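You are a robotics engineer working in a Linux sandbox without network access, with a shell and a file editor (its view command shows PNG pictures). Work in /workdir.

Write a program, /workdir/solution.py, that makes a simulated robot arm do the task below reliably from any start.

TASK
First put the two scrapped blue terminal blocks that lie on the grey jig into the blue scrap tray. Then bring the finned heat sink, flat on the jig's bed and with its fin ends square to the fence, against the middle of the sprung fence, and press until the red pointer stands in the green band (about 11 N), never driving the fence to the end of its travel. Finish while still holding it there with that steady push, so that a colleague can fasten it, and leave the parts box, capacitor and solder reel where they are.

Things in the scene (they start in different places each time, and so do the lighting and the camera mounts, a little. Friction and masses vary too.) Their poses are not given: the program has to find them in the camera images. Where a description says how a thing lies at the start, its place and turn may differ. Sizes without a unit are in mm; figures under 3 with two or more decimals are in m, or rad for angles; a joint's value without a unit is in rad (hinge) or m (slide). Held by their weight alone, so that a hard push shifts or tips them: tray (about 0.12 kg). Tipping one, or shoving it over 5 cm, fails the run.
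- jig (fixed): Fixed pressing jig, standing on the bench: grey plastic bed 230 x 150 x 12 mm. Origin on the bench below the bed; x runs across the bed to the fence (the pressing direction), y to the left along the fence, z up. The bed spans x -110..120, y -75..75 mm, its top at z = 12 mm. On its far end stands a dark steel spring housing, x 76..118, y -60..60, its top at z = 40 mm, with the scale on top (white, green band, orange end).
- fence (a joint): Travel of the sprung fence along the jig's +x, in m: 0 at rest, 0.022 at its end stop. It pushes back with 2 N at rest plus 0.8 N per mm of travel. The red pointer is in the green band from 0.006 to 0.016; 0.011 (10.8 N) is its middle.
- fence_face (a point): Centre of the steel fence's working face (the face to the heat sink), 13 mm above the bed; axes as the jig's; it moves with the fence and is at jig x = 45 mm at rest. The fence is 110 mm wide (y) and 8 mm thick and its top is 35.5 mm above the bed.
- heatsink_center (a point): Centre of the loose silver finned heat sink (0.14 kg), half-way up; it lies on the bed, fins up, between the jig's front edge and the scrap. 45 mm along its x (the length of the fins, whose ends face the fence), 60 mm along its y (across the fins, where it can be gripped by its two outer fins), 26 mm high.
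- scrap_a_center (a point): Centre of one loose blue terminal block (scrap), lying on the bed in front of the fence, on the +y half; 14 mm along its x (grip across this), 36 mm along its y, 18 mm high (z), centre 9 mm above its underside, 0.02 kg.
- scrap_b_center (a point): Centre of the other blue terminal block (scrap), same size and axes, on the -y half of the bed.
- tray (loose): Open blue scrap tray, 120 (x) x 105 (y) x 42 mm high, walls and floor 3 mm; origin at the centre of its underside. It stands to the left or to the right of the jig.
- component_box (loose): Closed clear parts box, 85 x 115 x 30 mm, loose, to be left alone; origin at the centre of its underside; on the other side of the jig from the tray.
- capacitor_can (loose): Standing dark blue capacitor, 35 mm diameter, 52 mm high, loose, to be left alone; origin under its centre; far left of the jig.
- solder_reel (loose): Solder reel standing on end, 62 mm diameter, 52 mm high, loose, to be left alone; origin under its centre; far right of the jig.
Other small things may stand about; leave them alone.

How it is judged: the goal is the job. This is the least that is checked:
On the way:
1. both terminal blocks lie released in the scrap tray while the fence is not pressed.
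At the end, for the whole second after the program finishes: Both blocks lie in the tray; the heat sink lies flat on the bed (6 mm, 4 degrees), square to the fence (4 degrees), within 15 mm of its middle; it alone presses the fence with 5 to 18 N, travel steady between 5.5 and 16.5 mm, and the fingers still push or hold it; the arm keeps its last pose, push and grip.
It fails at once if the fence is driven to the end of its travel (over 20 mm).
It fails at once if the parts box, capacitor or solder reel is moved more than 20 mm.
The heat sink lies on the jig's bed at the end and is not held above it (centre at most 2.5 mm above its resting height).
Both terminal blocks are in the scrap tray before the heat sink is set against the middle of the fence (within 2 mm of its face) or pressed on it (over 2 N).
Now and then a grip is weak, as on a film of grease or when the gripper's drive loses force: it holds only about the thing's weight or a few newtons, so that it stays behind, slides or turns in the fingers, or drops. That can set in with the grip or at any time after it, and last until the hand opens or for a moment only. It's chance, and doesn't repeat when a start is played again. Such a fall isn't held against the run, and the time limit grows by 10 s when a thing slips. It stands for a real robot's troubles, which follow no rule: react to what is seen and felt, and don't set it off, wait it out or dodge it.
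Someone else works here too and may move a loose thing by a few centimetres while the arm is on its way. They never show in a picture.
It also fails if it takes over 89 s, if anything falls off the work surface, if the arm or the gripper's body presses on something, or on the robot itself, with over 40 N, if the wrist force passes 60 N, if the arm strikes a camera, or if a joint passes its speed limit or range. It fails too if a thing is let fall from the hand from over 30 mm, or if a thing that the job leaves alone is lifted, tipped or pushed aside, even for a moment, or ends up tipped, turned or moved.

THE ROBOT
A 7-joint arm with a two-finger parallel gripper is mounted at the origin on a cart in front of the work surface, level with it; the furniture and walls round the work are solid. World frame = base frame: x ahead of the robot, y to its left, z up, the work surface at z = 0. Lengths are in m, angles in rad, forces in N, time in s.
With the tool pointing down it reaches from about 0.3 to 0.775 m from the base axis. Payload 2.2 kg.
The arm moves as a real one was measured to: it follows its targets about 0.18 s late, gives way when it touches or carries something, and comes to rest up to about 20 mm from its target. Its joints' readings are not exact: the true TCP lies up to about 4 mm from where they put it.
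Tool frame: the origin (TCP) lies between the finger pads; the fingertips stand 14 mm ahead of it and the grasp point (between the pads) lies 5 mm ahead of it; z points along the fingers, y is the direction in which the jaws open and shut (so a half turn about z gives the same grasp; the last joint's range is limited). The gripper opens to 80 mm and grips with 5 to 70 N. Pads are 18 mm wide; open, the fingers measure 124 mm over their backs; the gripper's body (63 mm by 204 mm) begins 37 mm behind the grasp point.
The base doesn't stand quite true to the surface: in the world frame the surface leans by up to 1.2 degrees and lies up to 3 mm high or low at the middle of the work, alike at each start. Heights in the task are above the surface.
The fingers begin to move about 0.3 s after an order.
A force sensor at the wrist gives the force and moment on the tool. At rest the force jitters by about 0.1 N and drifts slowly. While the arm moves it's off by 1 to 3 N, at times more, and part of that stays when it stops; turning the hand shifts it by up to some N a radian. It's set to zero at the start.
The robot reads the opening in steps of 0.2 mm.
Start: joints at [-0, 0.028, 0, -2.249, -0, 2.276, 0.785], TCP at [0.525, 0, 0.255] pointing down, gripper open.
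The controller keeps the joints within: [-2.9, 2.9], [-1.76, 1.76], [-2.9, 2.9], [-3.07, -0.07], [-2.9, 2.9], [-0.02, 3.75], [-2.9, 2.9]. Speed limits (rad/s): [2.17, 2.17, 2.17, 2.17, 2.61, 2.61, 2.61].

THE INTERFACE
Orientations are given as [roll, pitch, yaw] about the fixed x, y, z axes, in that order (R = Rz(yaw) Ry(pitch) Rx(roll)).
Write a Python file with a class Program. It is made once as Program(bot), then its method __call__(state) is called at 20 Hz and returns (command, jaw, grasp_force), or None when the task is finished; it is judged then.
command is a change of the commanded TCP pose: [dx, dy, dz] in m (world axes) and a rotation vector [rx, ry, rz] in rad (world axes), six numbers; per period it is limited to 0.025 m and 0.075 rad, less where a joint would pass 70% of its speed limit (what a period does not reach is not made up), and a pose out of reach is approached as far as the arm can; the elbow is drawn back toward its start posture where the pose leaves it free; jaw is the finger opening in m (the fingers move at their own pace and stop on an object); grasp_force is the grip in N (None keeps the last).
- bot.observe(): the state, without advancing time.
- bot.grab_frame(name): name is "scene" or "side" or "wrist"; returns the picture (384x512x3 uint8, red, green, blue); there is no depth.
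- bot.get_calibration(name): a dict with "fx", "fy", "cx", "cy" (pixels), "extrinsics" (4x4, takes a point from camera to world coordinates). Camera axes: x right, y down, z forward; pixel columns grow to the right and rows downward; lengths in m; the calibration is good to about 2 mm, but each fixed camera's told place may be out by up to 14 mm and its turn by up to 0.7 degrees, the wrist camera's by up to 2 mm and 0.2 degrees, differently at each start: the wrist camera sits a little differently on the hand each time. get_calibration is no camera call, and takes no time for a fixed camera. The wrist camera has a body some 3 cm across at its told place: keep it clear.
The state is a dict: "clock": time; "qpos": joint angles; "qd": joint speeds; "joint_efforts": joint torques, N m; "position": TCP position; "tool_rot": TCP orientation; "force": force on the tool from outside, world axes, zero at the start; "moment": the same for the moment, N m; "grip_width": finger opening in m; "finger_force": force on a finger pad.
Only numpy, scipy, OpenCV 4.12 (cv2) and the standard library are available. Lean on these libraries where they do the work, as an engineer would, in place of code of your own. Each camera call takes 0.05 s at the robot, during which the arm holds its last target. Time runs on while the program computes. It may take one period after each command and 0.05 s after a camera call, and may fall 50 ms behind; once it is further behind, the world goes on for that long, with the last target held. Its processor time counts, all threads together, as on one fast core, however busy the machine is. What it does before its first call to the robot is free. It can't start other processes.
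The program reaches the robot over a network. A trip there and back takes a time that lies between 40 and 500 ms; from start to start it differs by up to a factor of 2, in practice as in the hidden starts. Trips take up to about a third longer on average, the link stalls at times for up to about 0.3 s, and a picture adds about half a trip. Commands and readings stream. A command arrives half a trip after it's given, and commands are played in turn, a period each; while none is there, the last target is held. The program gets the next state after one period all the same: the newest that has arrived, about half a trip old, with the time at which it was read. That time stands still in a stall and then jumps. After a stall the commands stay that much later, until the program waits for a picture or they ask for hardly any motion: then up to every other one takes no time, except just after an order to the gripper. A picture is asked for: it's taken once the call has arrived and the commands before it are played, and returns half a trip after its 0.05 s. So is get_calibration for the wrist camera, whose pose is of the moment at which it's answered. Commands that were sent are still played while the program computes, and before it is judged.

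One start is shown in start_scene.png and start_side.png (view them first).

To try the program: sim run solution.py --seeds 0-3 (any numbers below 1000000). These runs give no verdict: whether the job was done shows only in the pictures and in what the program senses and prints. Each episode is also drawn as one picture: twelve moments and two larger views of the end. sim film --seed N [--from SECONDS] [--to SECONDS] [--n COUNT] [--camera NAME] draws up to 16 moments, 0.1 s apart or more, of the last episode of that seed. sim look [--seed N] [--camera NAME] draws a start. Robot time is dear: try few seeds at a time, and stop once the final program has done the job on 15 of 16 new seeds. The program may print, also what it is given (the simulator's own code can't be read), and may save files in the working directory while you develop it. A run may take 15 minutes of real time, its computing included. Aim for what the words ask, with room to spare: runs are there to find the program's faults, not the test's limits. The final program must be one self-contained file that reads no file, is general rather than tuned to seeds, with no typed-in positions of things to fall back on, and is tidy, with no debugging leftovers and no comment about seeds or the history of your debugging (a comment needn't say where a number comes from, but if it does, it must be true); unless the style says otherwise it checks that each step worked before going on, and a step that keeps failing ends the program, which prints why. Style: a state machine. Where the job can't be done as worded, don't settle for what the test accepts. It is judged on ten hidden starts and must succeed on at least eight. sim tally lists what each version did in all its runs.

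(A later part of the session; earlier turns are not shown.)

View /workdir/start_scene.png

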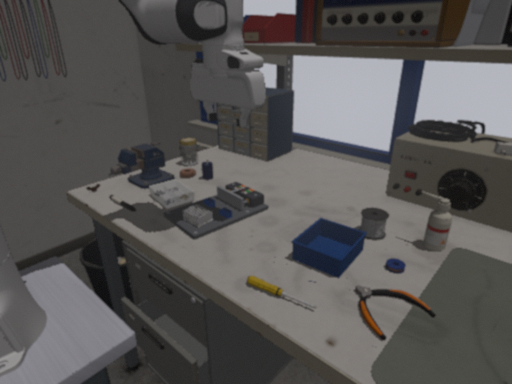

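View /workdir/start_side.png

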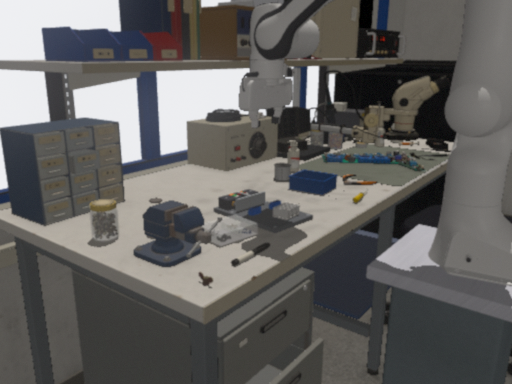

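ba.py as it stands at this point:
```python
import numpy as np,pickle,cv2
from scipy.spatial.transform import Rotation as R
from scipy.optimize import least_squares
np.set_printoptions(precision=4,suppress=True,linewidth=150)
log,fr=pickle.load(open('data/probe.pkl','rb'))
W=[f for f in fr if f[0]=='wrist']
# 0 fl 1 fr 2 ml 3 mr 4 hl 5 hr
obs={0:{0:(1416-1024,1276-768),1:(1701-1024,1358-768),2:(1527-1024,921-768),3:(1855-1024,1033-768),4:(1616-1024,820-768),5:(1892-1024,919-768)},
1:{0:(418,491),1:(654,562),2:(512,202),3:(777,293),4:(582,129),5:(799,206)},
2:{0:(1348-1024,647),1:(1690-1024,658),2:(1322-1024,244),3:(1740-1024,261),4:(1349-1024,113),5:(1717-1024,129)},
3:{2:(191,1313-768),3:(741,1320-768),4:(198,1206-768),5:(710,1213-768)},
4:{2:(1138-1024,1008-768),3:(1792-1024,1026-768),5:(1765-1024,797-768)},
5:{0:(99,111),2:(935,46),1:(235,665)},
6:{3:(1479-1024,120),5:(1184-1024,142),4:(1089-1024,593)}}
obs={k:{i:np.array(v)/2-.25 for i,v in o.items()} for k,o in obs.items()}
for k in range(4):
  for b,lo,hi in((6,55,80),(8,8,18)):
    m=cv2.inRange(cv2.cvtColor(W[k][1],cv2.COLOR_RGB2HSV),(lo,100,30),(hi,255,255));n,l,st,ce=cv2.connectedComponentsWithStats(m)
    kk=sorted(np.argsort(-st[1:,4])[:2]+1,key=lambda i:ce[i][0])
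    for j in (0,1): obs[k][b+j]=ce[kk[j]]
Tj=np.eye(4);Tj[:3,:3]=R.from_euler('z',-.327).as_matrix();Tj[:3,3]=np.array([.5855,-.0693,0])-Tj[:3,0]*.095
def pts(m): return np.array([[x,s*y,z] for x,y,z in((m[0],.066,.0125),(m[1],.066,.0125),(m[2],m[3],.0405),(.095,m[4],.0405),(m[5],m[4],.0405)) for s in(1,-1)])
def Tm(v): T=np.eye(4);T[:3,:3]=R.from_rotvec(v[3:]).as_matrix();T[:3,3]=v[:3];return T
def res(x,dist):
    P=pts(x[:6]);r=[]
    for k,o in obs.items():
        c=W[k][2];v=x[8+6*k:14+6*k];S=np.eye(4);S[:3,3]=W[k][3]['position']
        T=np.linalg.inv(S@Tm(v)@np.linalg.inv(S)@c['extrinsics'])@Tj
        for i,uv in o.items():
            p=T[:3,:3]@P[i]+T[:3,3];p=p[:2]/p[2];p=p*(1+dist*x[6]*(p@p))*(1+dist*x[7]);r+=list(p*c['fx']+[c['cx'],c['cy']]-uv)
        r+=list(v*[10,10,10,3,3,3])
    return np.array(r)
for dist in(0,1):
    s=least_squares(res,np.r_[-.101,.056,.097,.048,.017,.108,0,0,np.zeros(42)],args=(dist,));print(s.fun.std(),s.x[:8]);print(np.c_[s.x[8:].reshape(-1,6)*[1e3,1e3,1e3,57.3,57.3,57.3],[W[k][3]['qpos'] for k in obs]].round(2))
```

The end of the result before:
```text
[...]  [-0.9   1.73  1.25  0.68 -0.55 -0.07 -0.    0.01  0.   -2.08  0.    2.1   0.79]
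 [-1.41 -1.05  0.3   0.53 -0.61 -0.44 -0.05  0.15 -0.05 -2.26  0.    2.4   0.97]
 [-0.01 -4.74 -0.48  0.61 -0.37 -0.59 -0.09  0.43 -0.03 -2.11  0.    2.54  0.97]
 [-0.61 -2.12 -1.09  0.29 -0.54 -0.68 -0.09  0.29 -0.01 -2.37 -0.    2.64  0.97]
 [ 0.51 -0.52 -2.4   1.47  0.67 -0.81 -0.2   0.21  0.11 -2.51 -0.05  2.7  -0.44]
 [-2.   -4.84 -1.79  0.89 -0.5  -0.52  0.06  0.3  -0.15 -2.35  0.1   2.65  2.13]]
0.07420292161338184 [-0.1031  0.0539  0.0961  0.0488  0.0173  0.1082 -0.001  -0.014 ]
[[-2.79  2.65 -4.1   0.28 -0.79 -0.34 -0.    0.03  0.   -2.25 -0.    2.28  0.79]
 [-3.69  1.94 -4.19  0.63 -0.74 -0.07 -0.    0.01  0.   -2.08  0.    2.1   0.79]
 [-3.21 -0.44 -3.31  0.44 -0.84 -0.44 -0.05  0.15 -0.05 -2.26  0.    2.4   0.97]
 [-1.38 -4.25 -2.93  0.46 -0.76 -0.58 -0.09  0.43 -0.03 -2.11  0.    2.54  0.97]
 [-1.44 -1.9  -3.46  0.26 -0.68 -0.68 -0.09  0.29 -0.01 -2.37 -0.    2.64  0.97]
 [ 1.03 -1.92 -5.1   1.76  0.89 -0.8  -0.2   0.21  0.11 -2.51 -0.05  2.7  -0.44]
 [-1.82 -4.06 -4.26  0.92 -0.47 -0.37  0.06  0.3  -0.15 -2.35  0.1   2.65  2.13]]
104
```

```bash
cd /workdir; cat > p1.py <<'E'
"""Clear two terminal blocks off a jig, then press a heat sink against its sprung fence.

Three layers: perception (known shapes fitted to wrist pictures), a pose servo
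that takes out the arm's sag and friction, and the state machine (Program).
Lengths are in m, angles in rad, forces in N.
"""
from dataclasses import dataclass, replace
from enum import Enum

import cv2
import numpy as np
from scipy.optimize import least_squares
from scipy.spatial.transform import Rotation

cv2.setNumThreads(1)

# Sizes of the things. X values are in the jig's frame.
BLOCK_LIES = ((0.036, 0.014, 0.018), (0.036, 0.018, 0.014), (0.018, 0.014, 0.036))
SINK_SIZE = (0.045, 0.060, 0.026)
FIN_COUNT, FIN_PITCH = 10, 0.0065
TRAY_SIZE = (0.120, 0.105, 0.042)
TRAY_FLOOR, TRAY_LIP = 0.003, 0.002
BED_TOP = 0.012
FENCE_X = 0.045
GREEN_X, ORANGE_X, SCALE_Y, SCALE_TOP = 0.095, 0.108, 0.017, 0.0405
POINTER_TOP = 0.043
TRAVEL_GOAL = 0.011

# The gripper.
JAW_MAX = 0.080
TIP_AHEAD = 0.014
FINGER_WIDTH, FINGER_THICKNESS = 0.020, 0.021

# HSV ranges.
BLUE = ((100, 115, 18), (116, 255, 255))
GREEN = ((55, 90, 30), (82, 255, 255))
ORANGE = ((7, 130, 50), (18, 255, 255))
REDS = (((0, 130, 40), (4, 255, 255)), ((173, 130, 40), (180, 255, 255)))


# ---------------------------------------------------------------- geometry

def rot2(yaw):
    c, s = np.cos(yaw), np.sin(yaw)
    return np.array([[c, -s], [s, c]])


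def nearest_half_turn(yaw, to):
    """The angle equal to yaw, give or take half turns, that is closest to `to`."""
    return to + (yaw - to + np.pi / 2) % np.pi - np.pi / 2


@dataclass
class Box:
    """An upright box, or a frame: the centre of its underside, its turn and its size."""
    xy: np.ndarray
    z: float
    yaw: float
    size: tuple = (0.0, 0.0, 0.0)

    def to_world(self, local):
        return np.asarray(local) @ rot2(self.yaw).T + self.xy

    def to_local(self, xy):
        return (np.asarray(xy) - self.xy) @ rot2(self.yaw)

    def corners(self, lip=0.0):
        signs = np.array([[1, 1], [1, -1], [-1, -1], [-1, 1]])
        half = np.array(self.size[:2]) / 2
        xy = self.to_world(np.vstack([signs * half, signs * (half + lip)]))
        return np.column_stack([xy, np.repeat([self.z, self.top], 4)])

    def distance(self, xy):
        """Signed distance of points from the footprint, negative inside."""
        out = np.abs(self.to_local(xy)) - np.array(self.size[:2]) / 2
        return np.linalg.norm(np.maximum(out, 0), axis=-1) + np.minimum(out.max(axis=-1), 0)

    @property
    def top(self):
        return self.z + self.size[2]


class Jig(Box):
    """The jig's frame and its solid parts."""

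    def part(self, x0, x1, width, height):
        return Box(self.to_world([(x0 + x1) / 2, 0]), self.z, self.yaw, (x1 - x0, width, height))

    @property
    def bed(self):
        return self.part(-0.110, 0.120, 0.150, BED_TOP)

    @property
    def fence(self):
        return self.part(FENCE_X, FENCE_X + 0.008, 0.110, 0.0475)

    @property
    def housing(self):
        return self.part(0.076, 0.118, 0.120, 0.040)


# -------------------------------------------------------------- perception

class View:
    """A wrist picture with its projection and the part of it that the hand leaves free."""

    def __init__(self, image, calibration, state, holding_block=False):
        c = calibration
        intrinsics = np.array([[c["fx"], 0, c["cx"]], [0, c["fy"], c["cy"]], [0, 0, 1]])
        extrinsics = np.asarray(c["extrinsics"])
        self.image = image
        self.hsv = cv2.cvtColor(image, cv2.COLOR_RGB2HSV)
        self.eye = extrinsics[:3, 3]
        self.matrix = intrinsics @ np.linalg.inv(extrinsics)[:3]
        self.free = np.zeros(image.shape[:2], np.uint8)
        self.free[2:-2, 2:-2] = 255
        half = state["grip_width"] / 2
        hidden = [Box(np.array([0, side * (half + 0.011)]), -0.02, 0, (0.026, 0.030, 0.036))
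                  for side in (1, -1)]
        if holding_block:
            hidden.append(Box(np.zeros(2), -0.012, 0, (0.062, 2 * half + 0.010, 0.040)))
        tool = Rotation.from_euler("xyz", state["tool_rot"])
        for box in hidden:
            self.free &= ~self.region(tool.apply(box.corners()) + state["position"])

    def project(self, points):
        p = points @ self.matrix[:, :3].T + self.matrix[:, 3]
        return p[:, :2] / p[:, 2:]

    def homography(self, z):
        """Takes (x, y, 1) on the level plane at height z to pixels."""
        m = self.matrix
        return np.column_stack([m[:, 0], m[:, 1], m[:, 2] * z + m[:, 3]])

    def on_plane(self, pixels, z):
        pixels = np.asarray(pixels, float).reshape(-1, 1, 2)
        return cv2.perspectiveTransform(pixels, np.linalg.inv(self.homography(z)))[:, 0]

    def region(self, points):
        """Mask of the convex hull of some world points."""
        hull = cv2.convexHull(np.round(self.project(points)).astype(np.int32))
        return cv2.fillConvexPoly(np.zeros(self.image.shape[:2], np.uint8), hull, 255)

    def mask(self, colour):
        return cv2.inRange(self.hsv, *colour) & self.free

    def blobs(self, mask, z, min_area, max_area):
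        """The blobs of a mask whose area at height z is within bounds, largest first."""
        inner = cv2.erode(self.free, np.ones((5, 5), np.uint8))
        found = []
        for contour in cv2.findContours(mask, cv2.RETR_EXTERNAL, cv2.CHAIN_APPROX_NONE)[0]:
            pixels = contour[:, 0]
            if len(pixels) < 8:
                continue
            flat = self.on_plane(pixels, z)
            m = cv2.moments(cv2.convexHull((flat * 1e3).astype(np.float32)))
            if min_area < m["m00"] * 1e-6 < max_area:
                true_edge = inner[pixels[:, 1], pixels[:, 0]] > 0
                centre = np.array([m["m10"], m["m01"]]) / m["m00"] * 1e-3
                found.append(Blob(pixels, pixels[true_edge], centre, m["m00"] * 1e-6))
        return sorted(found, key=lambda blob: -blob.area)


@dataclass
class Blob:
    """A patch of colour. `edge` is the part of its outline not cut by the hand or the frame."""
    outline: np.ndarray
    edge: np.ndarray
    centre: np.ndarray
    area: float

    @property
    def whole(self):
        return len(self.edge) == len(self.outline)


def fit_box(view, blob, guess, lip=0.0, fit_height=False):
    """Fit a box's silhouette to a blob's edge. Returns the box and the mean misfit."""
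    edge = blob.edge[::max(1, len(blob.edge) // 120)].astype(float)
    per_pixel = np.linalg.norm(np.diff(view.on_plane([edge[0], edge[0] + [1, 0]], guess.top), axis=0))

    def moved(p):
        return replace(guess, xy=guess.xy + p[:2] * 1e-3, yaw=guess.yaw + p[2] * 0.03,
                       z=guess.z + p[3:].sum() * 1e-3)

    def misfit_mm(p):
        corners = view.project(moved(p).corners(lip))
        hull = corners[cv2.convexHull(corners.astype(np.float32), returnPoints=False)[:, 0]]
        normals = (np.roll(hull, -1, axis=0) - hull)[:, ::-1] * [1, -1]
        normals /= np.linalg.norm(normals, axis=1, keepdims=True)
        outside = (edge @ normals.T - (hull * normals).sum(axis=1)).max(axis=1)
        return np.concatenate([outside * per_pixel * 1e3, 0.3 * p[3:]])

    fit = least_squares(misfit_mm, np.full(3 + fit_height, 1.0), loss="soft_l1",
                        max_nfev=25, ftol=1e-3)
    return moved(fit.x), np.abs(fit.fun).mean() * 1e-3


def long_axis(points):
    """Direction of the long side of the smallest rectangle round some points."""
    _, (w, h), degrees = cv2.minAreaRect((points * 1e3).astype(np.float32))
    return np.radians(degrees) + (np.pi / 2 if h > w else 0)


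def find_jig(view):
    """The jig's frame, from the two green and two orange patches of its scale."""
    greens, oranges = ([b.centre for b in view.blobs(view.mask(colour), SCALE_TOP, 60e-6, 260e-6) if b.whole]
                       for colour in (GREEN, ORANGE))
    strips = [(g, o) for g in greens for o in oranges
              if abs(np.linalg.norm(o - g) - (ORANGE_X - GREEN_X)) < 0.003]
    model = np.array([[x, y] for y in (SCALE_Y, -SCALE_Y) for x in (GREEN_X, ORANGE_X)])
    for left in strips:
        for right in strips:
            seen = np.array([*left, *right])
            across = seen[:2].sum(axis=0) - seen[2:].sum(axis=0)
            yaw = np.arctan2(-across[0], across[1])
            jig = Jig(seen.mean(axis=0) - rot2(yaw) @ model.mean(axis=0), 0.0, yaw)
            if np.abs(jig.to_world(model) - seen).max() < 0.003:
                return jig
    return None


def read_travel(view, jig):
    """The fence's travel, from where the red pointer stands relative to the orange patches."""
    scale = view.region(jig.part(0.068, 0.125, 0.070, POINTER_TOP).corners()[4:])
    oranges = [b.centre for b in view.blobs(view.mask(ORANGE) & scale, SCALE_TOP, 60e-6, 260e-6) if b.whole]
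    red = (view.mask(REDS[0]) | view.mask(REDS[1])) & scale
    pointer = [b.centre for b in view.blobs(red, POINTER_TOP, 8e-6, 120e-6)]
    if not oranges or not pointer:
        return None
    gap = jig.to_local(oranges)[:, 0].mean() - jig.to_local(pointer)[:, 0].mean()
    return TRAVEL_GOAL + ORANGE_X - GREEN_X - gap


def find_tray(view, near=None):
    """The tray, which may be partly out of the picture. Close up (`near`), its height too."""
    fits = []
    for blob in view.blobs(view.mask(BLUE), TRAY_SIZE[2], 2500e-6, 25000e-6)[:2]:
        if len(blob.edge) < 80:
            continue
        yaw = long_axis(view.on_plane(blob.edge, TRAY_SIZE[2]))
        if near is None:
            guesses = [Box(blob.centre, 0.0, yaw + turn, TRAY_SIZE) for turn in (0, np.pi / 2)]
        else:
            guesses = [replace(near, z=0.0), replace(near, xy=blob.centre, z=0.0),
                       replace(near, z=0.0, yaw=near.yaw + np.pi / 2)]
        fits += [fit_box(view, blob, guess, TRAY_LIP, near is not None) for guess in guesses]
    fits = [(tray, misfit) for tray, misfit in fits if misfit < 0.005 and abs(tray.z) < 0.012]
    return min(fits, key=lambda fit: fit[1])[0] if fits else None


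def find_blocks(view, supports, tray=None):
    """The blocks outside the tray, however they lie: on a support (highest first) or the bench."""
    mask = view.mask(BLUE)
    if tray is not None:
        mask &= ~cv2.dilate(view.region(tray.corners(TRAY_LIP)), np.ones((7, 7), np.uint8))
    mask = cv2.morphologyEx(mask, cv2.MORPH_CLOSE, np.ones((3, 3), np.uint8))
    blocks = []
    for blob in view.blobs(mask, BED_TOP + 0.012, 200e-6, 2000e-6):
        if len(blob.edge) < 0.65 * len(blob.outline):
            continue
        middle = blob.outline.mean(axis=0)
        z = next((s.top for s in supports
                  if s.distance(view.on_plane(middle, s.top + 0.006)[0]) < 0), 0.0)
        xy = view.on_plane(middle, z + 0.009)[0]
        yaw = long_axis(view.on_plane(blob.outline, z + 0.009))
        fits = []
        for size in BLOCK_LIES:
            fits.append(fit_box(view, blob, Box(xy, z, yaw, size)))
            if fits[-1][1] < 0.0008:
                break
        block, misfit = min(fits, key=lambda fit: fit[1])
        if misfit < 0.0028:
            blocks.append(block)
    return blocks


def find_marks_in_tray(view, tray):
    """Where the blocks' dark screws and wire holes show against the tray's blue inside."""
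    opening = replace(tray, size=(TRAY_SIZE[0] - 0.012, TRAY_SIZE[1] - 0.012, TRAY_SIZE[2]))
    mask = ~view.mask(BLUE) & view.free & view.region(opening.corners()[4:])
    mask = cv2.morphologyEx(mask, cv2.MORPH_OPEN, np.ones((3, 3), np.uint8))
    blobs = view.blobs(mask, tray.z + TRAY_FLOOR + 0.016, 4e-6, 80e-6)
    return np.array([b.centre for b in blobs]).reshape(-1, 2)


class FinMatcher:
    """Matches a comb of bright lines, the heat sink's fin tops, in a picture laid flat."""
    CELL = 0.0005

    def __init__(self, view, centre, radius, top):
        self.view, self.centre, self.top = view, centre, top
        self.half = int((radius + 0.040) / self.CELL)
        self.log = np.log(cv2.cvtColor(view.image, cv2.COLOR_RGB2GRAY).astype(np.float32) + 4)
        self.usable = view.free & ~cv2.dilate(view.mask(BLUE), np.ones((5, 5), np.uint8))

    def flat(self, image, yaw):
        """The image on the fin tops' plane, with its rows running along yaw."""
        grid = np.eye(3)
        grid[:2, :2] = rot2(yaw) * self.CELL
        grid[:2, 2] = self.centre - grid[:2, :2] @ [self.half, self.half]
        return cv2.warpPerspective(image, self.view.homography(self.top) @ grid, (2 * self.half,) * 2,
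                                   flags=cv2.INTER_LINEAR | cv2.WARP_INVERSE_MAP,
                                   borderMode=cv2.BORDER_REPLICATE)

    def directions(self):
        """The two directions in which lines repeat most strongly at the fins' pitch."""
        flat = self.flat(self.log, 0)
        detail = np.clip(flat - cv2.GaussianBlur(flat, (0, 0), 4), -0.05, 0.05)
        detail *= self.flat(self.usable, 0) > 250
        spectrum = np.abs(np.fft.rfft2(detail, (512, 512)))
        yaws = np.radians(np.arange(-180.0, 0))
        rings = 512 * self.CELL / FIN_PITCH * np.array([[0.97], [1.0], [1.03]])
        power = spectrum[np.rint(rings * np.cos(yaws)).astype(int),
                         np.rint(-rings * np.sin(yaws)).astype(int)].sum(axis=0)
        first = yaws[power.argmax()]
        power[np.abs(nearest_half_turn(yaws - first, 0)) < 0.2] = 0
        return first, yaws[power.argmax()]

    def match(self, yaw):
        """The best score (0 to 1) of the comb turned to yaw, and the place where it is had."""
        flat = cv2.blur(self.flat(self.log, yaw), (5, 1))
        left, right = (np.clip((flat - np.roll(flat, cells, axis=0)) / 0.06, 0, 1) for cells in (4, -4))
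        ridge = cv2.GaussianBlur(0.6 * left * right + 0.2 * (left + right), (1, 5), 0)
        ridge *= self.flat(self.usable, yaw) > 250
        pitch, length = round(FIN_PITCH / self.CELL), round(SINK_SIZE[0] / self.CELL)
        across = np.zeros(pitch * (FIN_COUNT - 1) + 1, np.float32)
        across[::pitch] = 1 / FIN_COUNT
        across[pitch // 2::pitch] = -0.7 / FIN_COUNT
        # On the camera's side the fins' end faces prolong the lines, so the far end sets the place.
        along = np.concatenate([np.full(8, -1.5), np.ones(length), np.zeros(8)]) / length
        if (self.view.eye[:2] - self.centre) @ rot2(yaw)[:, 0] < 0:
            along = along[::-1]
        scores = cv2.sepFilter2D(ridge, -1, along.astype(np.float32), across, borderType=cv2.BORDER_CONSTANT)
        _, score, _, cell = cv2.minMaxLoc(scores)
        return score, self.centre + rot2(yaw) @ (np.array(cell) - 0.5 - self.half) * self.CELL

    def best(self, yaws):
        """Score, place and turn of the best match over some turns."""
        return max(((*self.match(yaw), yaw) for yaw in yaws), key=lambda match: match[0])


def find_sink(view, centre, radius):
    """The heat sink lying on the bed within about `radius` of `centre`."""
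    top = BED_TOP + SINK_SIZE[2]
    wide = FinMatcher(view, centre, radius, top)
    _, xy, yaw = wide.best([yaw + turn for yaw in wide.directions() for turn in (-0.03, 0.03)])
    close = FinMatcher(view, xy, 0.008, top)
    _, _, yaw = close.best(yaw + 0.02 * np.arange(-3, 4))
    score, xy, yaw = close.best(yaw + 0.006 * np.arange(-2, 3))
    return Box(xy, BED_TOP, yaw, SINK_SIZE) if score > 0.25 else None
E
cat > tv.py <<'E'
from p1 import *
import p1,pickle,time,sys
np.set_printoptions(precision=1,suppress=True,linewidth=170)
log,fr=pickle.load(open('data/probe.pkl','rb'));W=[f for f in fr if f[0]=='wrist']
def draw(im,v,b,c,lip=0):
    if b is None: return
    p=(v.project(b.corners(lip))*16).astype(np.int32)
    cv2.polylines(im,[p[4:]],True,c,1,cv2.LINE_AA,4)
ob=FinMatcher.best;sc=[0]
def nb(s,y): r=ob(s,y);sc[0]=r[0];return r
FinMatcher.best=nb
of=p1.fit_box;mf=[]
def nf(*a,**k): r=of(*a,**k);mf.append(r[1]*1e3);return r
p1.fit_box=nf
if __name__=='__main__':
  F=[(f[1],f[2],f[3]) for f in W]+[(cv2.imread(f'looks/wrist_{s}.png')[...,::-1].copy(),W[0][2],W[0][3]) for s in range(80)]
  O=[]
  for i,f in enumerate(F):
    mf.clear();t=time.process_time();v=View(*f);j=find_jig(v);tr=find_tray(v)
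    bl=find_blocks(v,[Box(np.array([.5,0]),0,0,(1,1,.012))],tr);s=find_sink(v,np.array([.49,-.05]),.1);t=time.process_time()-t
    im=f[0].copy();draw(im,v,tr,(255,255,0),TRAY_LIP);draw(im,v,s,(255,0,0))
    for b in bl: draw(im,v,b,(0,255,0))
    if j: draw(im,v,j.bed,(0,255,255));draw(im,v,j.fence,(0,255,255))
    cv2.putText(im,str(i-8),(5,20),0,.7,(255,0,255),2);O.append(im[...,::-1])
    print(i-8,f'{t:.2f} sink {sc[0]:.2f}',np.array(mf),len(bl),[np.r_[j.to_local(b.xy)*1e3,nearest_half_turn(b.yaw-j.yaw,0)*57.3] for b in bl+([s] if s else [])] if j else None,j and round((read_travel(v,j) or 1)*1e3,1),s and [round(s.distance(b.xy)*1e3) for b in bl])
    if i in(1,7): mf.clear();print(find_tray(v,tr),mf)
  for n in range(4): cv2.imwrite(f'v{n}.png',np.vstack([np.hstack(O[k:k+4]) for k in range(n*20,n*20+20,4)]))
E
OMP_NUM_THREADS=1 OPENBLAS_NUM_THREADS=1 python3 tv.py | sed 's/array//g'
```

View /workdir/v0.png

```text
-8 0.14 sink 0.73 [0.3 3.7 1.  1.6 1.9 0.8 1.6 3.4] 2 [([  9.1, -54.2,  74.6]), ([ 3.9, 54.4, 69.4]), ([-70.3, -13. ,  87.7])] -0.5 [53, 63]
-7 0.13 sink 0.68 [0.8 5.2 1.2 1.8 2.1 0.9 1.6 3.4] 2 [([  9.5, -54. ,  74. ]), ([ 3.9, 53.7, 68.1]), ([-69.6, -13.3,  87.9])] -0.4 [53, 62]
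Box(xy=([0.5, 0.1]), z=np.float64(-0.004828008931837159), yaw=np.float64(3.08607823113339), size=(0.12, 0.105, 0.042)) [np.float64(0.34532594396381094), np.float64(0.34532606978823405), np.float64(5.098223427891555)]
-6 0.13 sink 0.75 [0.1 0.1 0.9 1.3 3.5 0.9 1.4 3.2] 2 [([ 3.5, 53.6, 68.8]), ([  8.5, -55.6,  75. ]), ([-70.3, -13.5,  87.8])] -0.6 [63, 53]
-5 0.11 sink 0.21 [] 0 [] -1.6 None
-4 0.11 sink 0.26 [0.6 0.4] 2 None None [42, 25]
-3 0.13 sink 0.76 [0.3 1.4 1.9 1.2] 2 None None [62, 54]
-2 0.11 sink 0.75 [0.5] 1 None None [56]
-1 0.11 sink 0.04 [0.9 5. ] 0 None None None
Box(xy=([0.5, 0.1]), z=np.float64(0.0034376666122182494), yaw=np.float64(3.0954301875861834), size=(0.12, 0.105, 0.042)) [np.float64(0.24461637954772264), np.float64(0.24461568395965433), np.float64(4.975375875112509)]
0 0.13 sink 0.74 [0.3 3.7 1.  1.6 1.9 0.8 1.6 3.3] 2 [([  9.1, -54.2,  74.6]), ([ 4. , 54.4, 69.6]), ([-70.3, -13. ,  87.7])] -0.4 [53, 63]
1 0.14 sink 0.69 [2.9 3.3 1.  1.9 3.4 1.3 2.1 2.7] 2 None None [59, 55]
2 0.12 sink 0.82 [1.2 1.7 3.  0.9 1.6 3.5] 2 [([-33.3, -56.6,  -9.5]), ([-0.3, 47.7, 76.4]), ([-75.1,  26.5,   5.7])] -0.4 [58, 54]
3 0.11 sink 0.92 [0.4 5.1 0.8] 1 None None [59]
4 0.12 sink 0.77 [2.  2.4 3.8 0.5] 2 None None [56, 50]
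5 0.13 sink 0.92 [0.7 3.2 1.1 1.6 3.5 1.  1.7 3.1] 2 None None [52, 44]
6 0.13 sink 0.62 [0.4 0.8 1.  1.6 4.4 1.2 1.8 3.1] 2 None None [42, 46]
7 0.13 sink 0.83 [0.3 3.8 1.1 1.7 2.7 0.8] 2 None None [53, 49]
8 0.13 sink 0.79 [0.4 2.9 0.9 1.8 3.5 1.2 2.  2. ] 2 None None [41, 56]
9 0.12 sink 0.73 [1.8 2.4 3.5 1.9 2.3 4.1] 2 [([-31.1, -44.9,  68.3]), ([-6.9, 42.7, 80. ]), ([-72.8,  29.9, -16.6])] -0.5 [49, 37]
10 0.13 sink 0.80 [0.4 0.4 1.  1.7 3.1 0.8] 2 None None [48, 61]
11 0.12 sink 0.87 [1.2 0.4 0.6 0.4] 2 None None [50, 39]
12 0.13 sink 0.90 [0.6 3.1 0.9 1.6 3.  0.8] 2 None None [55, 67]
13 0.12 sink 0.93 [1.1 1.7 1.9 0.9 1.7 3.3] 2 None None [53, 55]
14 0.12 sink 0.67 [2.  2.6 4.2 2.3 3.1 3.2] 2 None None [54, 47]
15 0.13 sink 0.86 [2.6 3.5 1.5 2.1 2.  1.5 2.2 3.4] 2 None None [48, 64]
16 0.13 sink 0.74 [1.5 2.1 2.9 1.7 3.1 1.9] 2 None None [65, 34]
17 0.13 sink 0.74 [0.3 0.3 0.7 0.9 1.8 2.1] 2 None None [47, 52]
18 0.13 sink 0.78 [0.5 2.8 0.7 1.  1.8 3. ] 2 None None [52, 47]
19 0.12 sink 0.92 [0.6 2.4 0.7 0.6] 2 None None [58, 56]
20 0.12 sink 0.92 [0.9 1.6 2.5 0.8] 2 None None [46, 67]
21 0.13 sink 0.88 [1.1 1.7 3.5 1.2 1.8 3.3] 2 [([ 10.5, -51.7, -82.9]), ([ 10.9,  47.2, -84.3]), ([-58.7,   9.8,  81.2])] -0.6 [55, 42]
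22 0.12 sink 0.80 [1.3 1.9 3.2 0.7] 2 None None [48, 52]
23 0.13 sink 0.90 [0.4 3.2 0.8 1.5 2.5 0.6] 2 None None [54, 51]
24 0.12 sink 0.86 [1.1 1.8 2.8] 1 None None [47]
25 0.12 sink 0.86 [0.6 0.8 1.7 2.8] 2 None None [55, 57]
26 0.13 sink 0.87 [0.5 2.8 0.9 1.7 3.  0.7] 2 None None [50, 43]
27 0.13 sink 0.67 [0.7 2.  1.3 2.  2.6 0.7] 2 None None [40, 46]
28 0.12 sink 0.79 [0.5 0.7] 2 None None [52, 52]
29 0.12 sink 0.72 [1.1 1.8 3.3 0.5] 2 None None [50, 46]
30 0.12 sink 0.86 [1.3 2.  2.6 0.5] 2 None None [44, 48]
31 0.14 sink 0.92 [0.3 0.3 1.  1.6 1.6 1.  1.7 3.5] 2 None None [41, 40]
32 0.13 sink 0.86 [0.5 4.3 0.9 1.5 2.8 0.9 1.6 3.4] 2 None None [52, 61]
33 0.12 sink 0.92 [0.9 1.4 2.6 0.9 1.6 3.2] 2 None None [46, 41]
34 0.13 sink 0.82 [0.6 2.1 0.8 1.2 2.  1.5] 2 None None [47, 55]
35 0.13 sink 0.84 [0.7 2.4 1.  1.7 3.1 0.6] 2 None None [63, 71]
36 0.12 sink 0.82 [1.1 1.6 2.5 0.4] 2 None None [40, 51]
37 0.12 sink 0.82 [1.3 1.8 2.6 0.9 1.4 4.4] 2 [([ -0.6, -52. ,  75.2]), ([  3.9,  18.1, -77.8]), ([-71.9,  -2.4,  -5.7])] -0.4 [55, 51]
38 0.13 sink 0.71 [ 2.8 21.7  1.8  2.5  3.   1.1  2.   3.3] 2 None None [55, 50]
39 0.12 sink 0.92 [1.1 1.7 2.1 0.9 1.7 3.3] 2 None None [53, 40]
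40 0.14 sink 0.68 [0.8 2.6 1.1 1.7 3.1 1.1 1.8 3.4] 2 None None [53, 48]
41 0.13 sink 0.77 [0.9 1.6 3.6 0.8 1.6 3.4] 2 None None [46, 53]
42 0.12 sink 0.91 [0.7 1.  1.8 3.4] 2 None None [49, 39]
43 0.13 sink 0.76 [0.7 4.9 1.  1.6 3.  1.5 3.4 0.4] 2 None None [49, 51]
44 0.12 sink 0.88 [0.9 1.5 4.5 0.7] 2 None None [48, 48]
45 0.13 sink 0.81 [0.4 3.3 0.6 0.9 1.8 1.9] 2 None None [46, 53]
46 0.14 sink 0.89 [0.7 3.2 1.  1.7 2.7 1.6 2.2 4.3] 2 None None [62, 51]
47 0.13 sink 0.74 [0.8 2.9 0.7 0.9 1.9 2.8] 2 None None [54, 50]
48 0.14 sink 0.73 [0.8 2.6 0.9 1.7 2.9 0.9 1.7 3.4] 2 None None [59, 55]
49 0.13 sink 0.85 [1.5 1.6 1.1 2.  2.9 0.7] 2 None None [46, 40]
50 0.13 sink 0.85 [0.5 3.7 0.7 1.1 1.9 2.6] 2 None None [61, 56]
51 0.13 sink 0.56 [0.8 1.9 3.1 0.8 2.  2.4] 2 None None [38, 56]
52 0.12 sink 0.83 [0.8 3.5 0.7 0.7] 2 None None [54, 41]
53 0.14 sink 0.61 [0.7 2.5 1.5 1.9 2.  1.3 2.1 3.2] 2 None None [48, 50]
54 0.13 sink 0.81 [0.7 4.  0.8 1.7 2.7 0.8 1.8 3. ] 2 None None [53, 43]
55 0.13 sink 0.69 [0.3 0.3 1.  1.6 3.2 0.8] 2 [([  4.5, -46.4, -89.3]), ([ -1.1,  25.3, -79.2]), ([-68.7,  25.5,  -1.3])] -0.4 [66, 45]
56 0.13 sink 0.89 [1.3 1.8 3.4 1.  1.7 3.4] 2 None None [60, 46]
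57 0.14 sink 0.91 [0.4 0.4 0.9 1.8 3.3 0.8 1.7 3.3] 2 None None [47, 55]
58 0.13 sink 0.90 [3.8 3.8 1.  1.6 2.7 1.3 2.  2.9] 2 [([  8.4, -27.2, -80.2]), ([ 3.1, 53.7, 76.7]), ([-60.2, -24. ,  10.8])] -0.3 [44, 64]
59 0.12 sink 0.70 [0.6 3.7 0.6 0.7] 2 None None [45, 52]
60 0.13 sink 0.91 [1.  1.6 3.5 1.1 1.7 3.5] 2 None None [45, 54]
61 0.14 sink 0.74 [7.  7.4 8.8 1.3 2.1 3.2 2.5 2.9 2.9] 2 None None [39, 56]
62 0.12 sink 0.92 [0.8 1.4 1.8 0.6] 2 None None [45, 57]
63 0.12 sink 0.66 [0.7 1.1 1.9 3.2] 2 None None [46, 41]
64 0.13 sink 0.61 [2.6 2.6 1.2 2.1 2.5 0.9 2.  3.2] 2 None None [47, 49]
65 0.12 sink 0.92 [0.9 1.6 2.7 0.6] 2 None None [64, 34]
66 0.13 sink 0.62 [0.8 1.7 2.6 1.6 2.9 2.3] 2 None None [53, 52]
67 0.14 sink 0.86 [0.4 0.4 1.2 1.8 2.8 0.8 1.4 3. ] 2 None None [40, 62]
68 0.13 sink 0.84 [0.5 2.5 0.5 0.8 1.7 2.8] 2 None None [57, 48]
69 0.12 sink 0.92 [0.9 1.6 2.9 1.3 2.1 3.3] 2 None None [66, 45]
70 0.13 sink 0.90 [0.4 3.5 0.9 1.7 3.  1.  1.9 3.4] 2 None None [48, 50]
71 0.14 sink 0.71 [ 0.4 19.   1.1  1.7  3.2  0.9  1.8  3.4] 2 None None [52, 47]
72 0.12 sink 0.90 [0.7 1.  1.7 3.3] 2 None None [44, 43]
73 0.13 sink 0.75 [0.5 3.3 0.8 1.7 3.3 0.9 1.8 2.5] 2 None None [58, 54]
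74 0.13 sink 0.83 [0.8 3.4 1.1 1.8 3.2 1.2 1.9 2.8] 2 [([  5.2, -33.1,  68.3]), ([ 11.4,  49.8, -69.8]), ([-59.8,  24.9,  68.5])] -0.2 [52, 38]
75 0.12 sink 0.83 [1.  1.8 3.4 1.1 2.  2.2] 2 None None [50, 51]
76 0.12 sink 0.84 [0.6 1.  0.5 0.5] 2 None None [56, 51]
77 0.13 sink 0.92 [1.  1.6 2.6 1.  1.9 2.8] 2 None None [49, 42]
78 0.13 sink 0.80 [3.8 0.5 0.8 1.6 3.5 0.6] 2 None None [50, 58]
79 0.13 sink 0.75 [0.4 3.4 0.6 0.5] 2 None None [56, 44]
```

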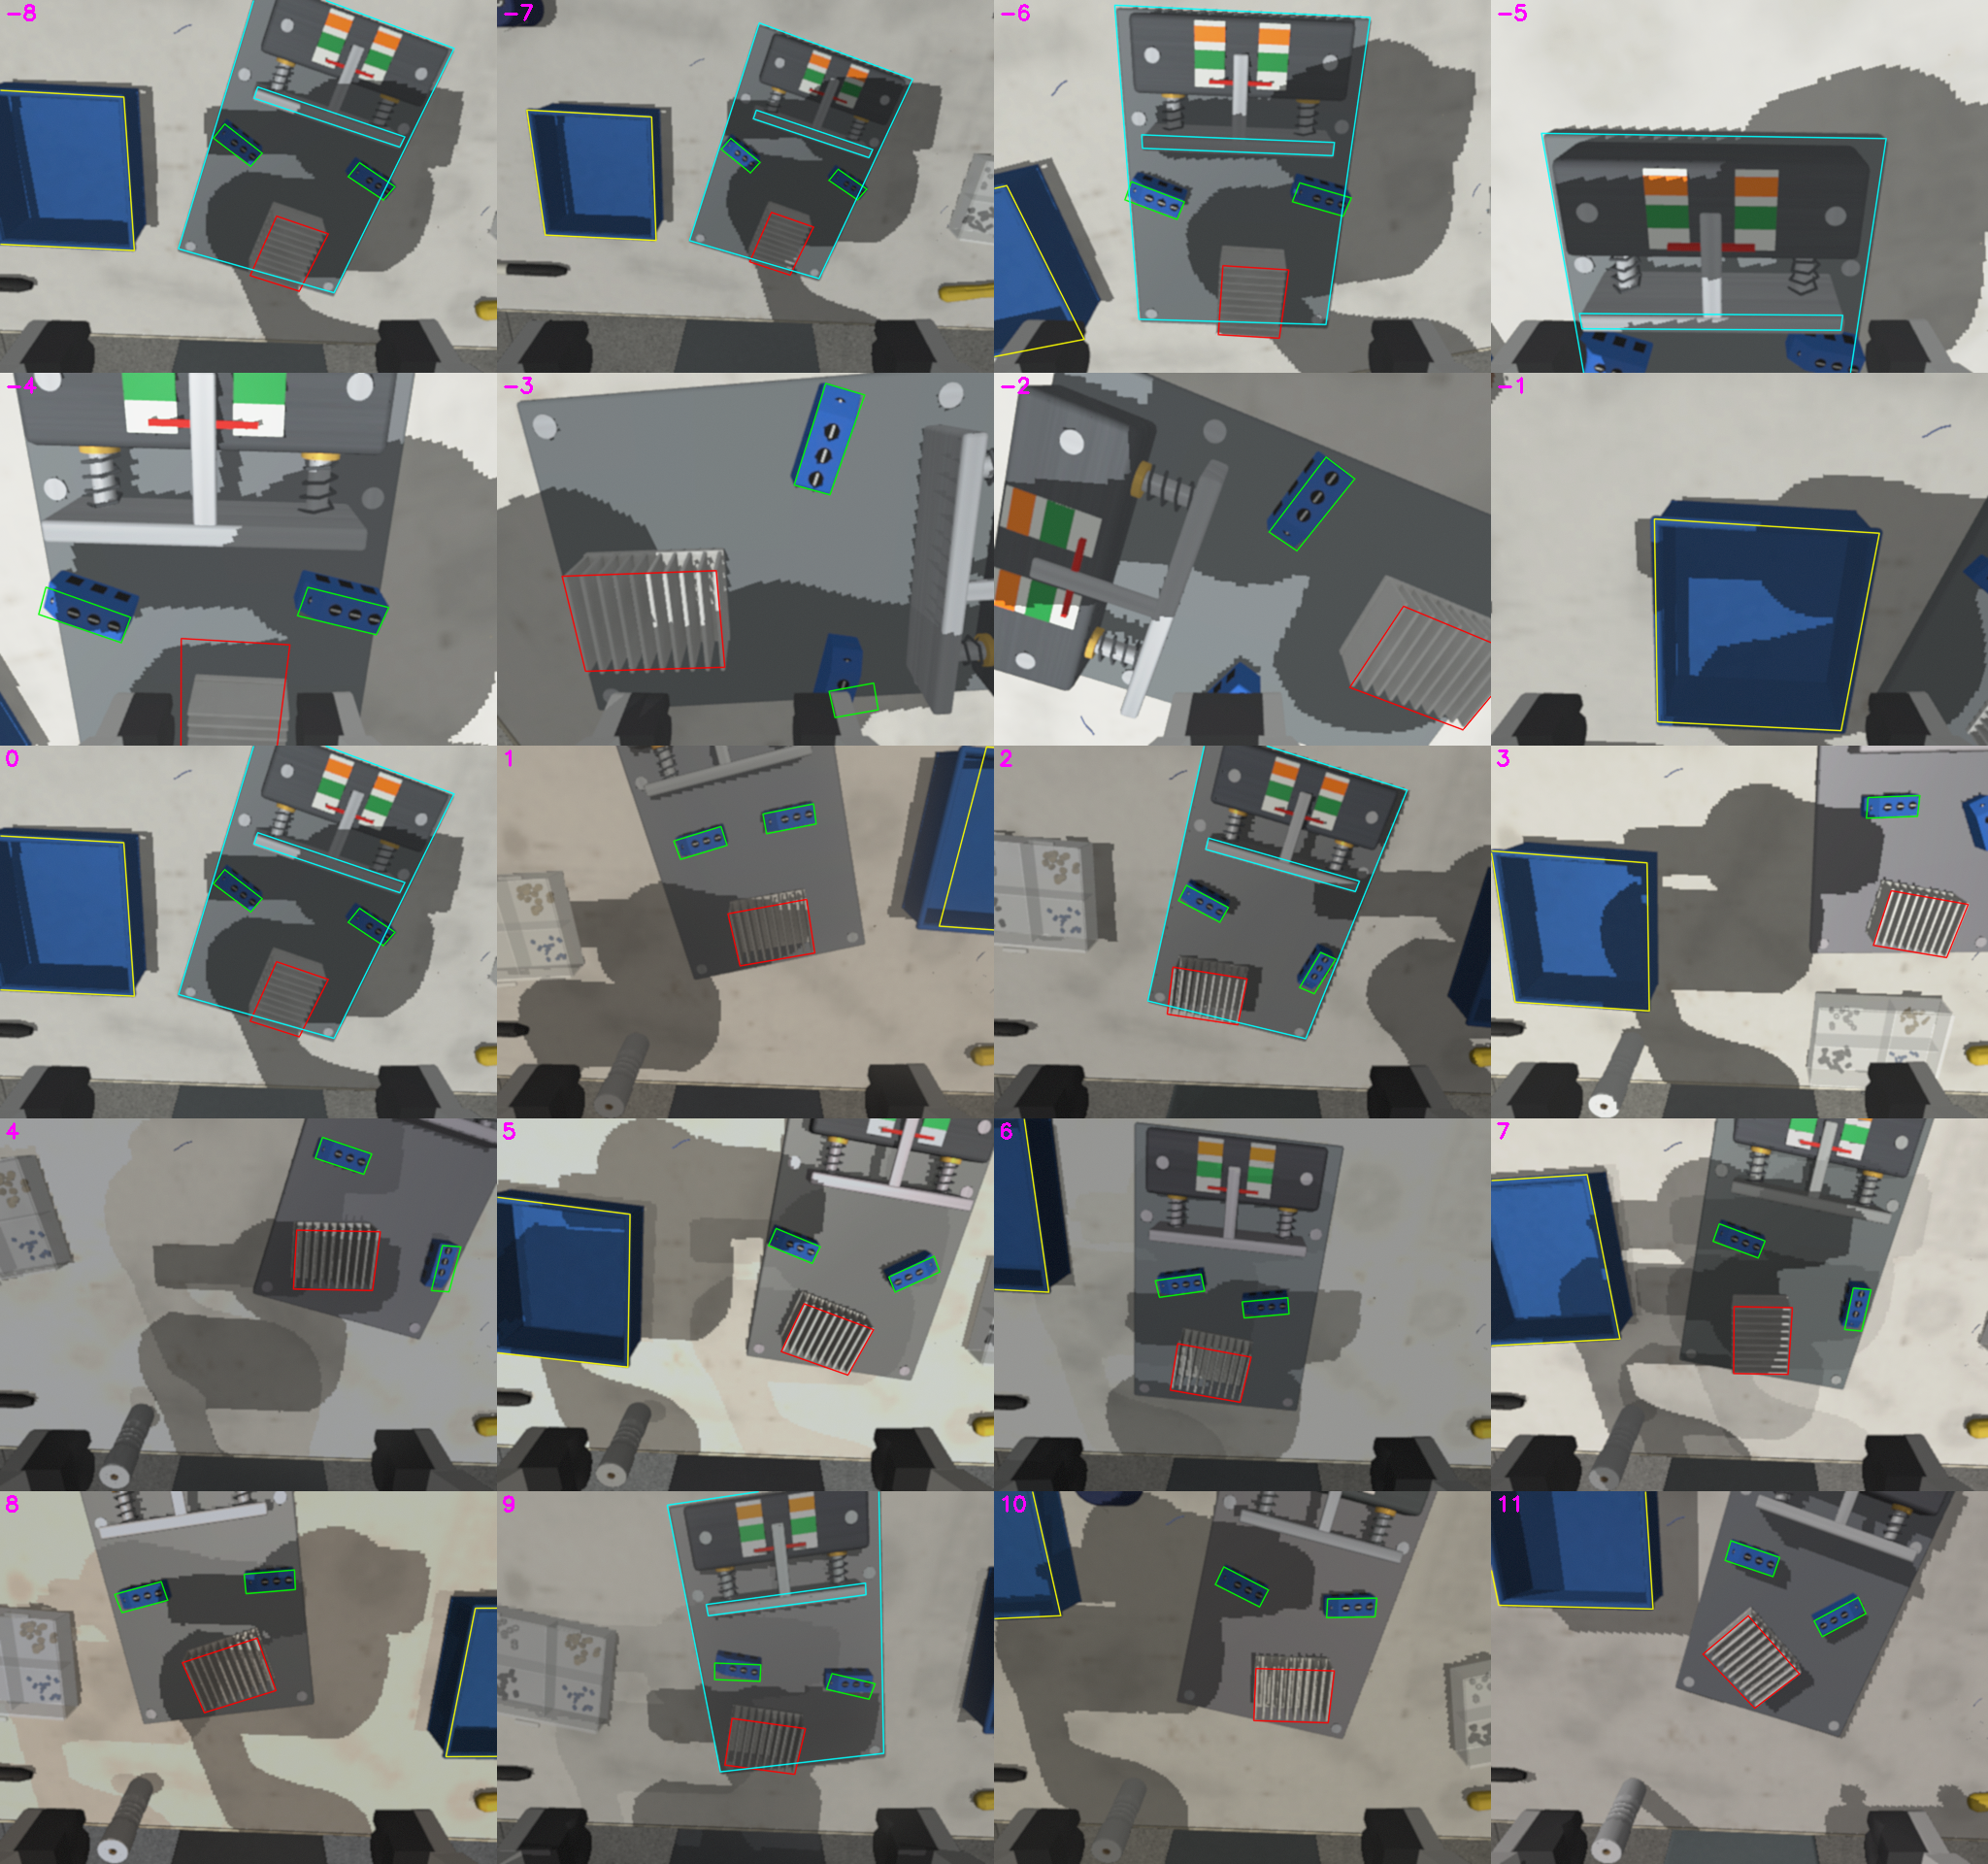

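```bash
cd /workdir; cat > hs.py <<'E'
import cv2,numpy as np
for s in range(80):
    im=cv2.imread(f'looks/wrist_{s}.png');h=cv2.cvtColor(im,cv2.COLOR_BGR2HSV);o=[]
    for lo,hi,k in(((90,70,10),(135,255,255),7),((45,60,20),(88,255,255),7),((6,110,30),(22,255,255),9)):
        m=cv2.erode(cv2.inRange(h,lo,hi),np.ones((k,k),np.uint8))>0;m[290:]=0
        o.append(np.percentile(h[m],[2,98],axis=0).T.astype(int).ravel()[[0,1,2,3,4]].tolist() if m.sum()>20 else None)
    r=(((h[...,0]<8)|(h[...,0]>168))&(h[...,1]>110));r[200:]=0
    g=cv2.erode(((h[...,1]<70)&(h[...,0]>95)&(h[...,0]<125)).astype(np.uint8),np.ones((5,5),np.uint8))>0
    print(s,o,np.percentile((h[r][:,0].astype(int)+90)%180-90,[5,95]) if r.sum()>20 else None,'grey',np.percentile(h[g][:,1],99) if g.sum()>50 else None)
E
python3 hs.py; python3 -c "
import cv2,numpy as np
I=[cv2.imread(f'looks/wrist_{i}.png') for i in (1,6,9,14,15,61,58,38,66)]
cv2.imwrite('m.png',np.vstack([np.hstack(I[k:k+3]) for k in (0,3,6)]))"
```

```text
0 [[107, 109, 149, 175, 68], [68, 68, 159, 171, 141], [13, 14, 207, 216, 223]] [0. 2.] grey 24.0
1 [[107, 111, 83, 166, 58], None, None] None grey 65.0
2 [[106, 112, 124, 189, 35], [67, 68, 156, 170, 114], [13, 13, 214, 226, 191]] [0. 2.] grey 31.0
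3 [[107, 109, 145, 180, 70], None, None] None grey None
4 [[109, 111, 115, 180, 52], None, None] None grey 18.0
5 [[106, 109, 139, 179, 44], [67, 68, 159, 165, 180], None] [0. 2.] grey 11.0
6 [[106, 112, 128, 189, 32], [67, 69, 156, 165, 122], [19, 19, 187, 195, 149]] [-1.  1.] grey 25.0
7 [[107, 109, 142, 177, 52], [68, 69, 155, 164, 186], None] [0. 1.] grey 23.0
8 [[105, 110, 130, 179, 37], None, None] None grey 54.0
9 [[106, 113, 79, 167, 38], [66, 67, 139, 151, 135], [17, 18, 163, 176, 160]] [1. 2.] grey 25.0
10 [[106, 114, 110, 180, 54], None, None] None grey None
11 [[107, 110, 138, 183, 46], None, None] None grey 19.0
12 [[105, 109, 141, 187, 45], [68, 69, 143, 151, 180], [16, 17, 188, 192, 207]] [-0.35  1.  ] grey 28.0
13 [[109, 110, 152, 179, 91], None, None] [0. 2.] grey 25.0
14 [[107, 112, 76, 162, 51], [59, 66, 101, 137, 69], [12, 13, 173, 192, 92]] [1. 2.] grey 60.0
15 [[107, 111, 89, 176, 40], [67, 68, 154, 167, 129], [17, 19, 175, 193, 159]] [0. 2.] grey 22.0
16 [[109, 111, 110, 172, 63], [67, 68, 156, 165, 116], None] [1. 2.] grey 50.389999999999986
17 [[105, 108, 134, 178, 40], None, None] None grey None
18 [[106, 109, 133, 171, 49], None, None] None grey None
19 [[106, 109, 142, 184, 52], None, None] None grey None
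20 [[107, 110, 159, 189, 55], None, None] None grey 16.0
21 [[106, 110, 136, 191, 46], [68, 68, 153, 159, 136], [15, 15, 201, 207, 200]] [-0.45  1.  ] grey 24.0
22 [[107, 109, 166, 194, 59], [68, 68, 160, 165, 157], None] [0. 2.] grey 46.0
23 [[105, 109, 133, 181, 43], [66, 67, 163, 172, 81], None] [0. 3.] grey None
24 [[108, 110, 158, 199, 37], None, None] None grey 23.0
25 [[104, 110, 124, 188, 34], None, None] None grey 37.0
26 [[106, 110, 142, 182, 49], None, None] None grey 17.0
27 [[106, 110, 136, 188, 42], None, None] None grey 20.0
28 [[108, 110, 180, 193, 122], None, None] None grey 23.0
29 [[107, 110, 131, 190, 63], None, None] [0. 2.] grey 9.0
30 [[108, 110, 165, 197, 69], [68, 70, 163, 175, 100], None] [0.   1.75] grey 21.0
31 [[105, 108, 146, 183, 48], [67, 68, 147, 160, 127], None] [0. 1.] grey 20.0
32 [[105, 109, 146, 185, 47], [69, 70, 165, 173, 183], [19, 20, 193, 201, 209]] [-1.  1.] grey 29.0
33 [[108, 110, 170, 202, 55], [68, 69, 162, 170, 123], None] [0. 1.] grey 27.0
34 [[105, 110, 133, 183, 42], None, None] None grey None
35 [[104, 111, 117, 183, 31], [66, 70, 141, 179, 56], None] [-1.  2.] grey 15.410000000000025
36 [[107, 109, 163, 192, 52], None, None] None grey None
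37 [[107, 110, 149, 198, 57], [67, 68, 157, 169, 126], [17, 18, 189, 203, 170]] [-1.  2.] grey 27.0
38 [[107, 110, 99, 178, 48], None, None] None grey 24.0
39 [[107, 109, 168, 195, 55], [67, 69, 157, 174, 81], [12, 13, 208, 223, 127]] [0. 2.] grey 21.420000000000073
40 [[106, 109, 138, 183, 48], [67, 68, 139, 149, 135], [13, 13, 189, 193, 207]] [0. 1.] grey None
41 [[107, 110, 158, 189, 73], None, None] None grey 20.0
42 [[109, 110, 151, 183, 98], None, None] None grey 19.0
43 [[106, 110, 137, 180, 42], None, None] None grey None
44 [[107, 109, 175, 196, 66], [67, 68, 164, 175, 95], None] [0. 2.] grey 46.0
45 [[107, 110, 152, 184, 61], None, None] None grey 14.0
46 [[106, 111, 124, 183, 35], None, None] None grey None
47 [[106, 109, 145, 187, 51], None, None] None grey 27.0
48 [[105, 112, 124, 183, 32], None, None] None grey None
49 [[106, 110, 120, 176, 44], None, None] None grey 31.0
50 [[106, 109, 144, 182, 51], None, None] None grey 30.0
51 [[104, 111, 121, 186, 31], None, None] None grey 61.0
52 [[106, 109, 145, 182, 55], None, None] None grey 15.0
53 [[106, 110, 135, 172, 49], [67, 68, 153, 166, 138], [12, 13, 211, 218, 203]] [0. 1.] grey None
54 [[107, 109, 150, 184, 54], None, None] None grey 23.0
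55 [[106, 110, 131, 183, 37], [67, 68, 153, 159, 142], [14, 15, 196, 201, 192]] [-0.4  1. ] grey 56.5
56 [[109, 111, 141, 172, 83], [67, 68, 148, 156, 115], None] [1. 2.] grey 40.0
57 [[106, 109, 149, 183, 52], None, None] None grey 19.0
58 [[106, 110, 89, 175, 45], [67, 68, 147, 154, 137], [12, 12, 198, 205, 187]] [0.  1.9] grey 28.0
59 [[107, 110, 148, 185, 45], None, None] None grey 10.0
60 [[107, 109, 172, 200, 59], [68, 69, 167, 182, 90], [12, 13, 213, 230, 143]] [0. 2.] grey 16.0
61 [[108, 113, 78, 170, 49], None, None] None grey 43.0
62 [[108, 110, 173, 198, 51], [68, 70, 154, 178, 73], None] [-1.  1.] grey 31.0
63 [[105, 110, 138, 189, 44], None, None] None grey 52.929999999999836
64 [[106, 110, 114, 183, 39], None, None] None grey 67.96000000000004
65 [[108, 109, 174, 191, 67], None, None] [0. 2.] grey 31.0
66 [[106, 111, 80, 173, 43], None, None] None grey 54.0
67 [[106, 110, 140, 189, 38], [67, 68, 172, 183, 102], [13, 14, 214, 231, 141]] [0. 3.] grey 25.0
68 [[107, 110, 125, 180, 47], None, None] None grey 24.0
69 [[108, 110, 157, 190, 78], None, None] None grey 32.190000000000055
70 [[107, 110, 147, 182, 49], None, None] None grey 24.0
71 [[104, 110, 128, 186, 38], None, None] None grey None
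72 [[105, 109, 138, 189, 48], [67, 68, 156, 163, 129], None] [0. 1.] grey None
73 [[106, 110, 134, 186, 38], None, None] [0. 1.] grey 16.0
74 [[106, 109, 149, 181, 53], [67, 68, 162, 176, 103], [12, 13, 216, 227, 178]] [0. 2.] grey None
75 [[108, 109, 174, 188, 123], None, None] None grey None
76 [[106, 109, 135, 180, 47], None, None] None grey 23.0
77 [[108, 110, 159, 182, 61], None, None] None grey None
78 [[107, 110, 143, 189, 42], None, None] None grey 37.0
79 [[106, 109, 144, 175, 53], None, None] None grey 22.0
```

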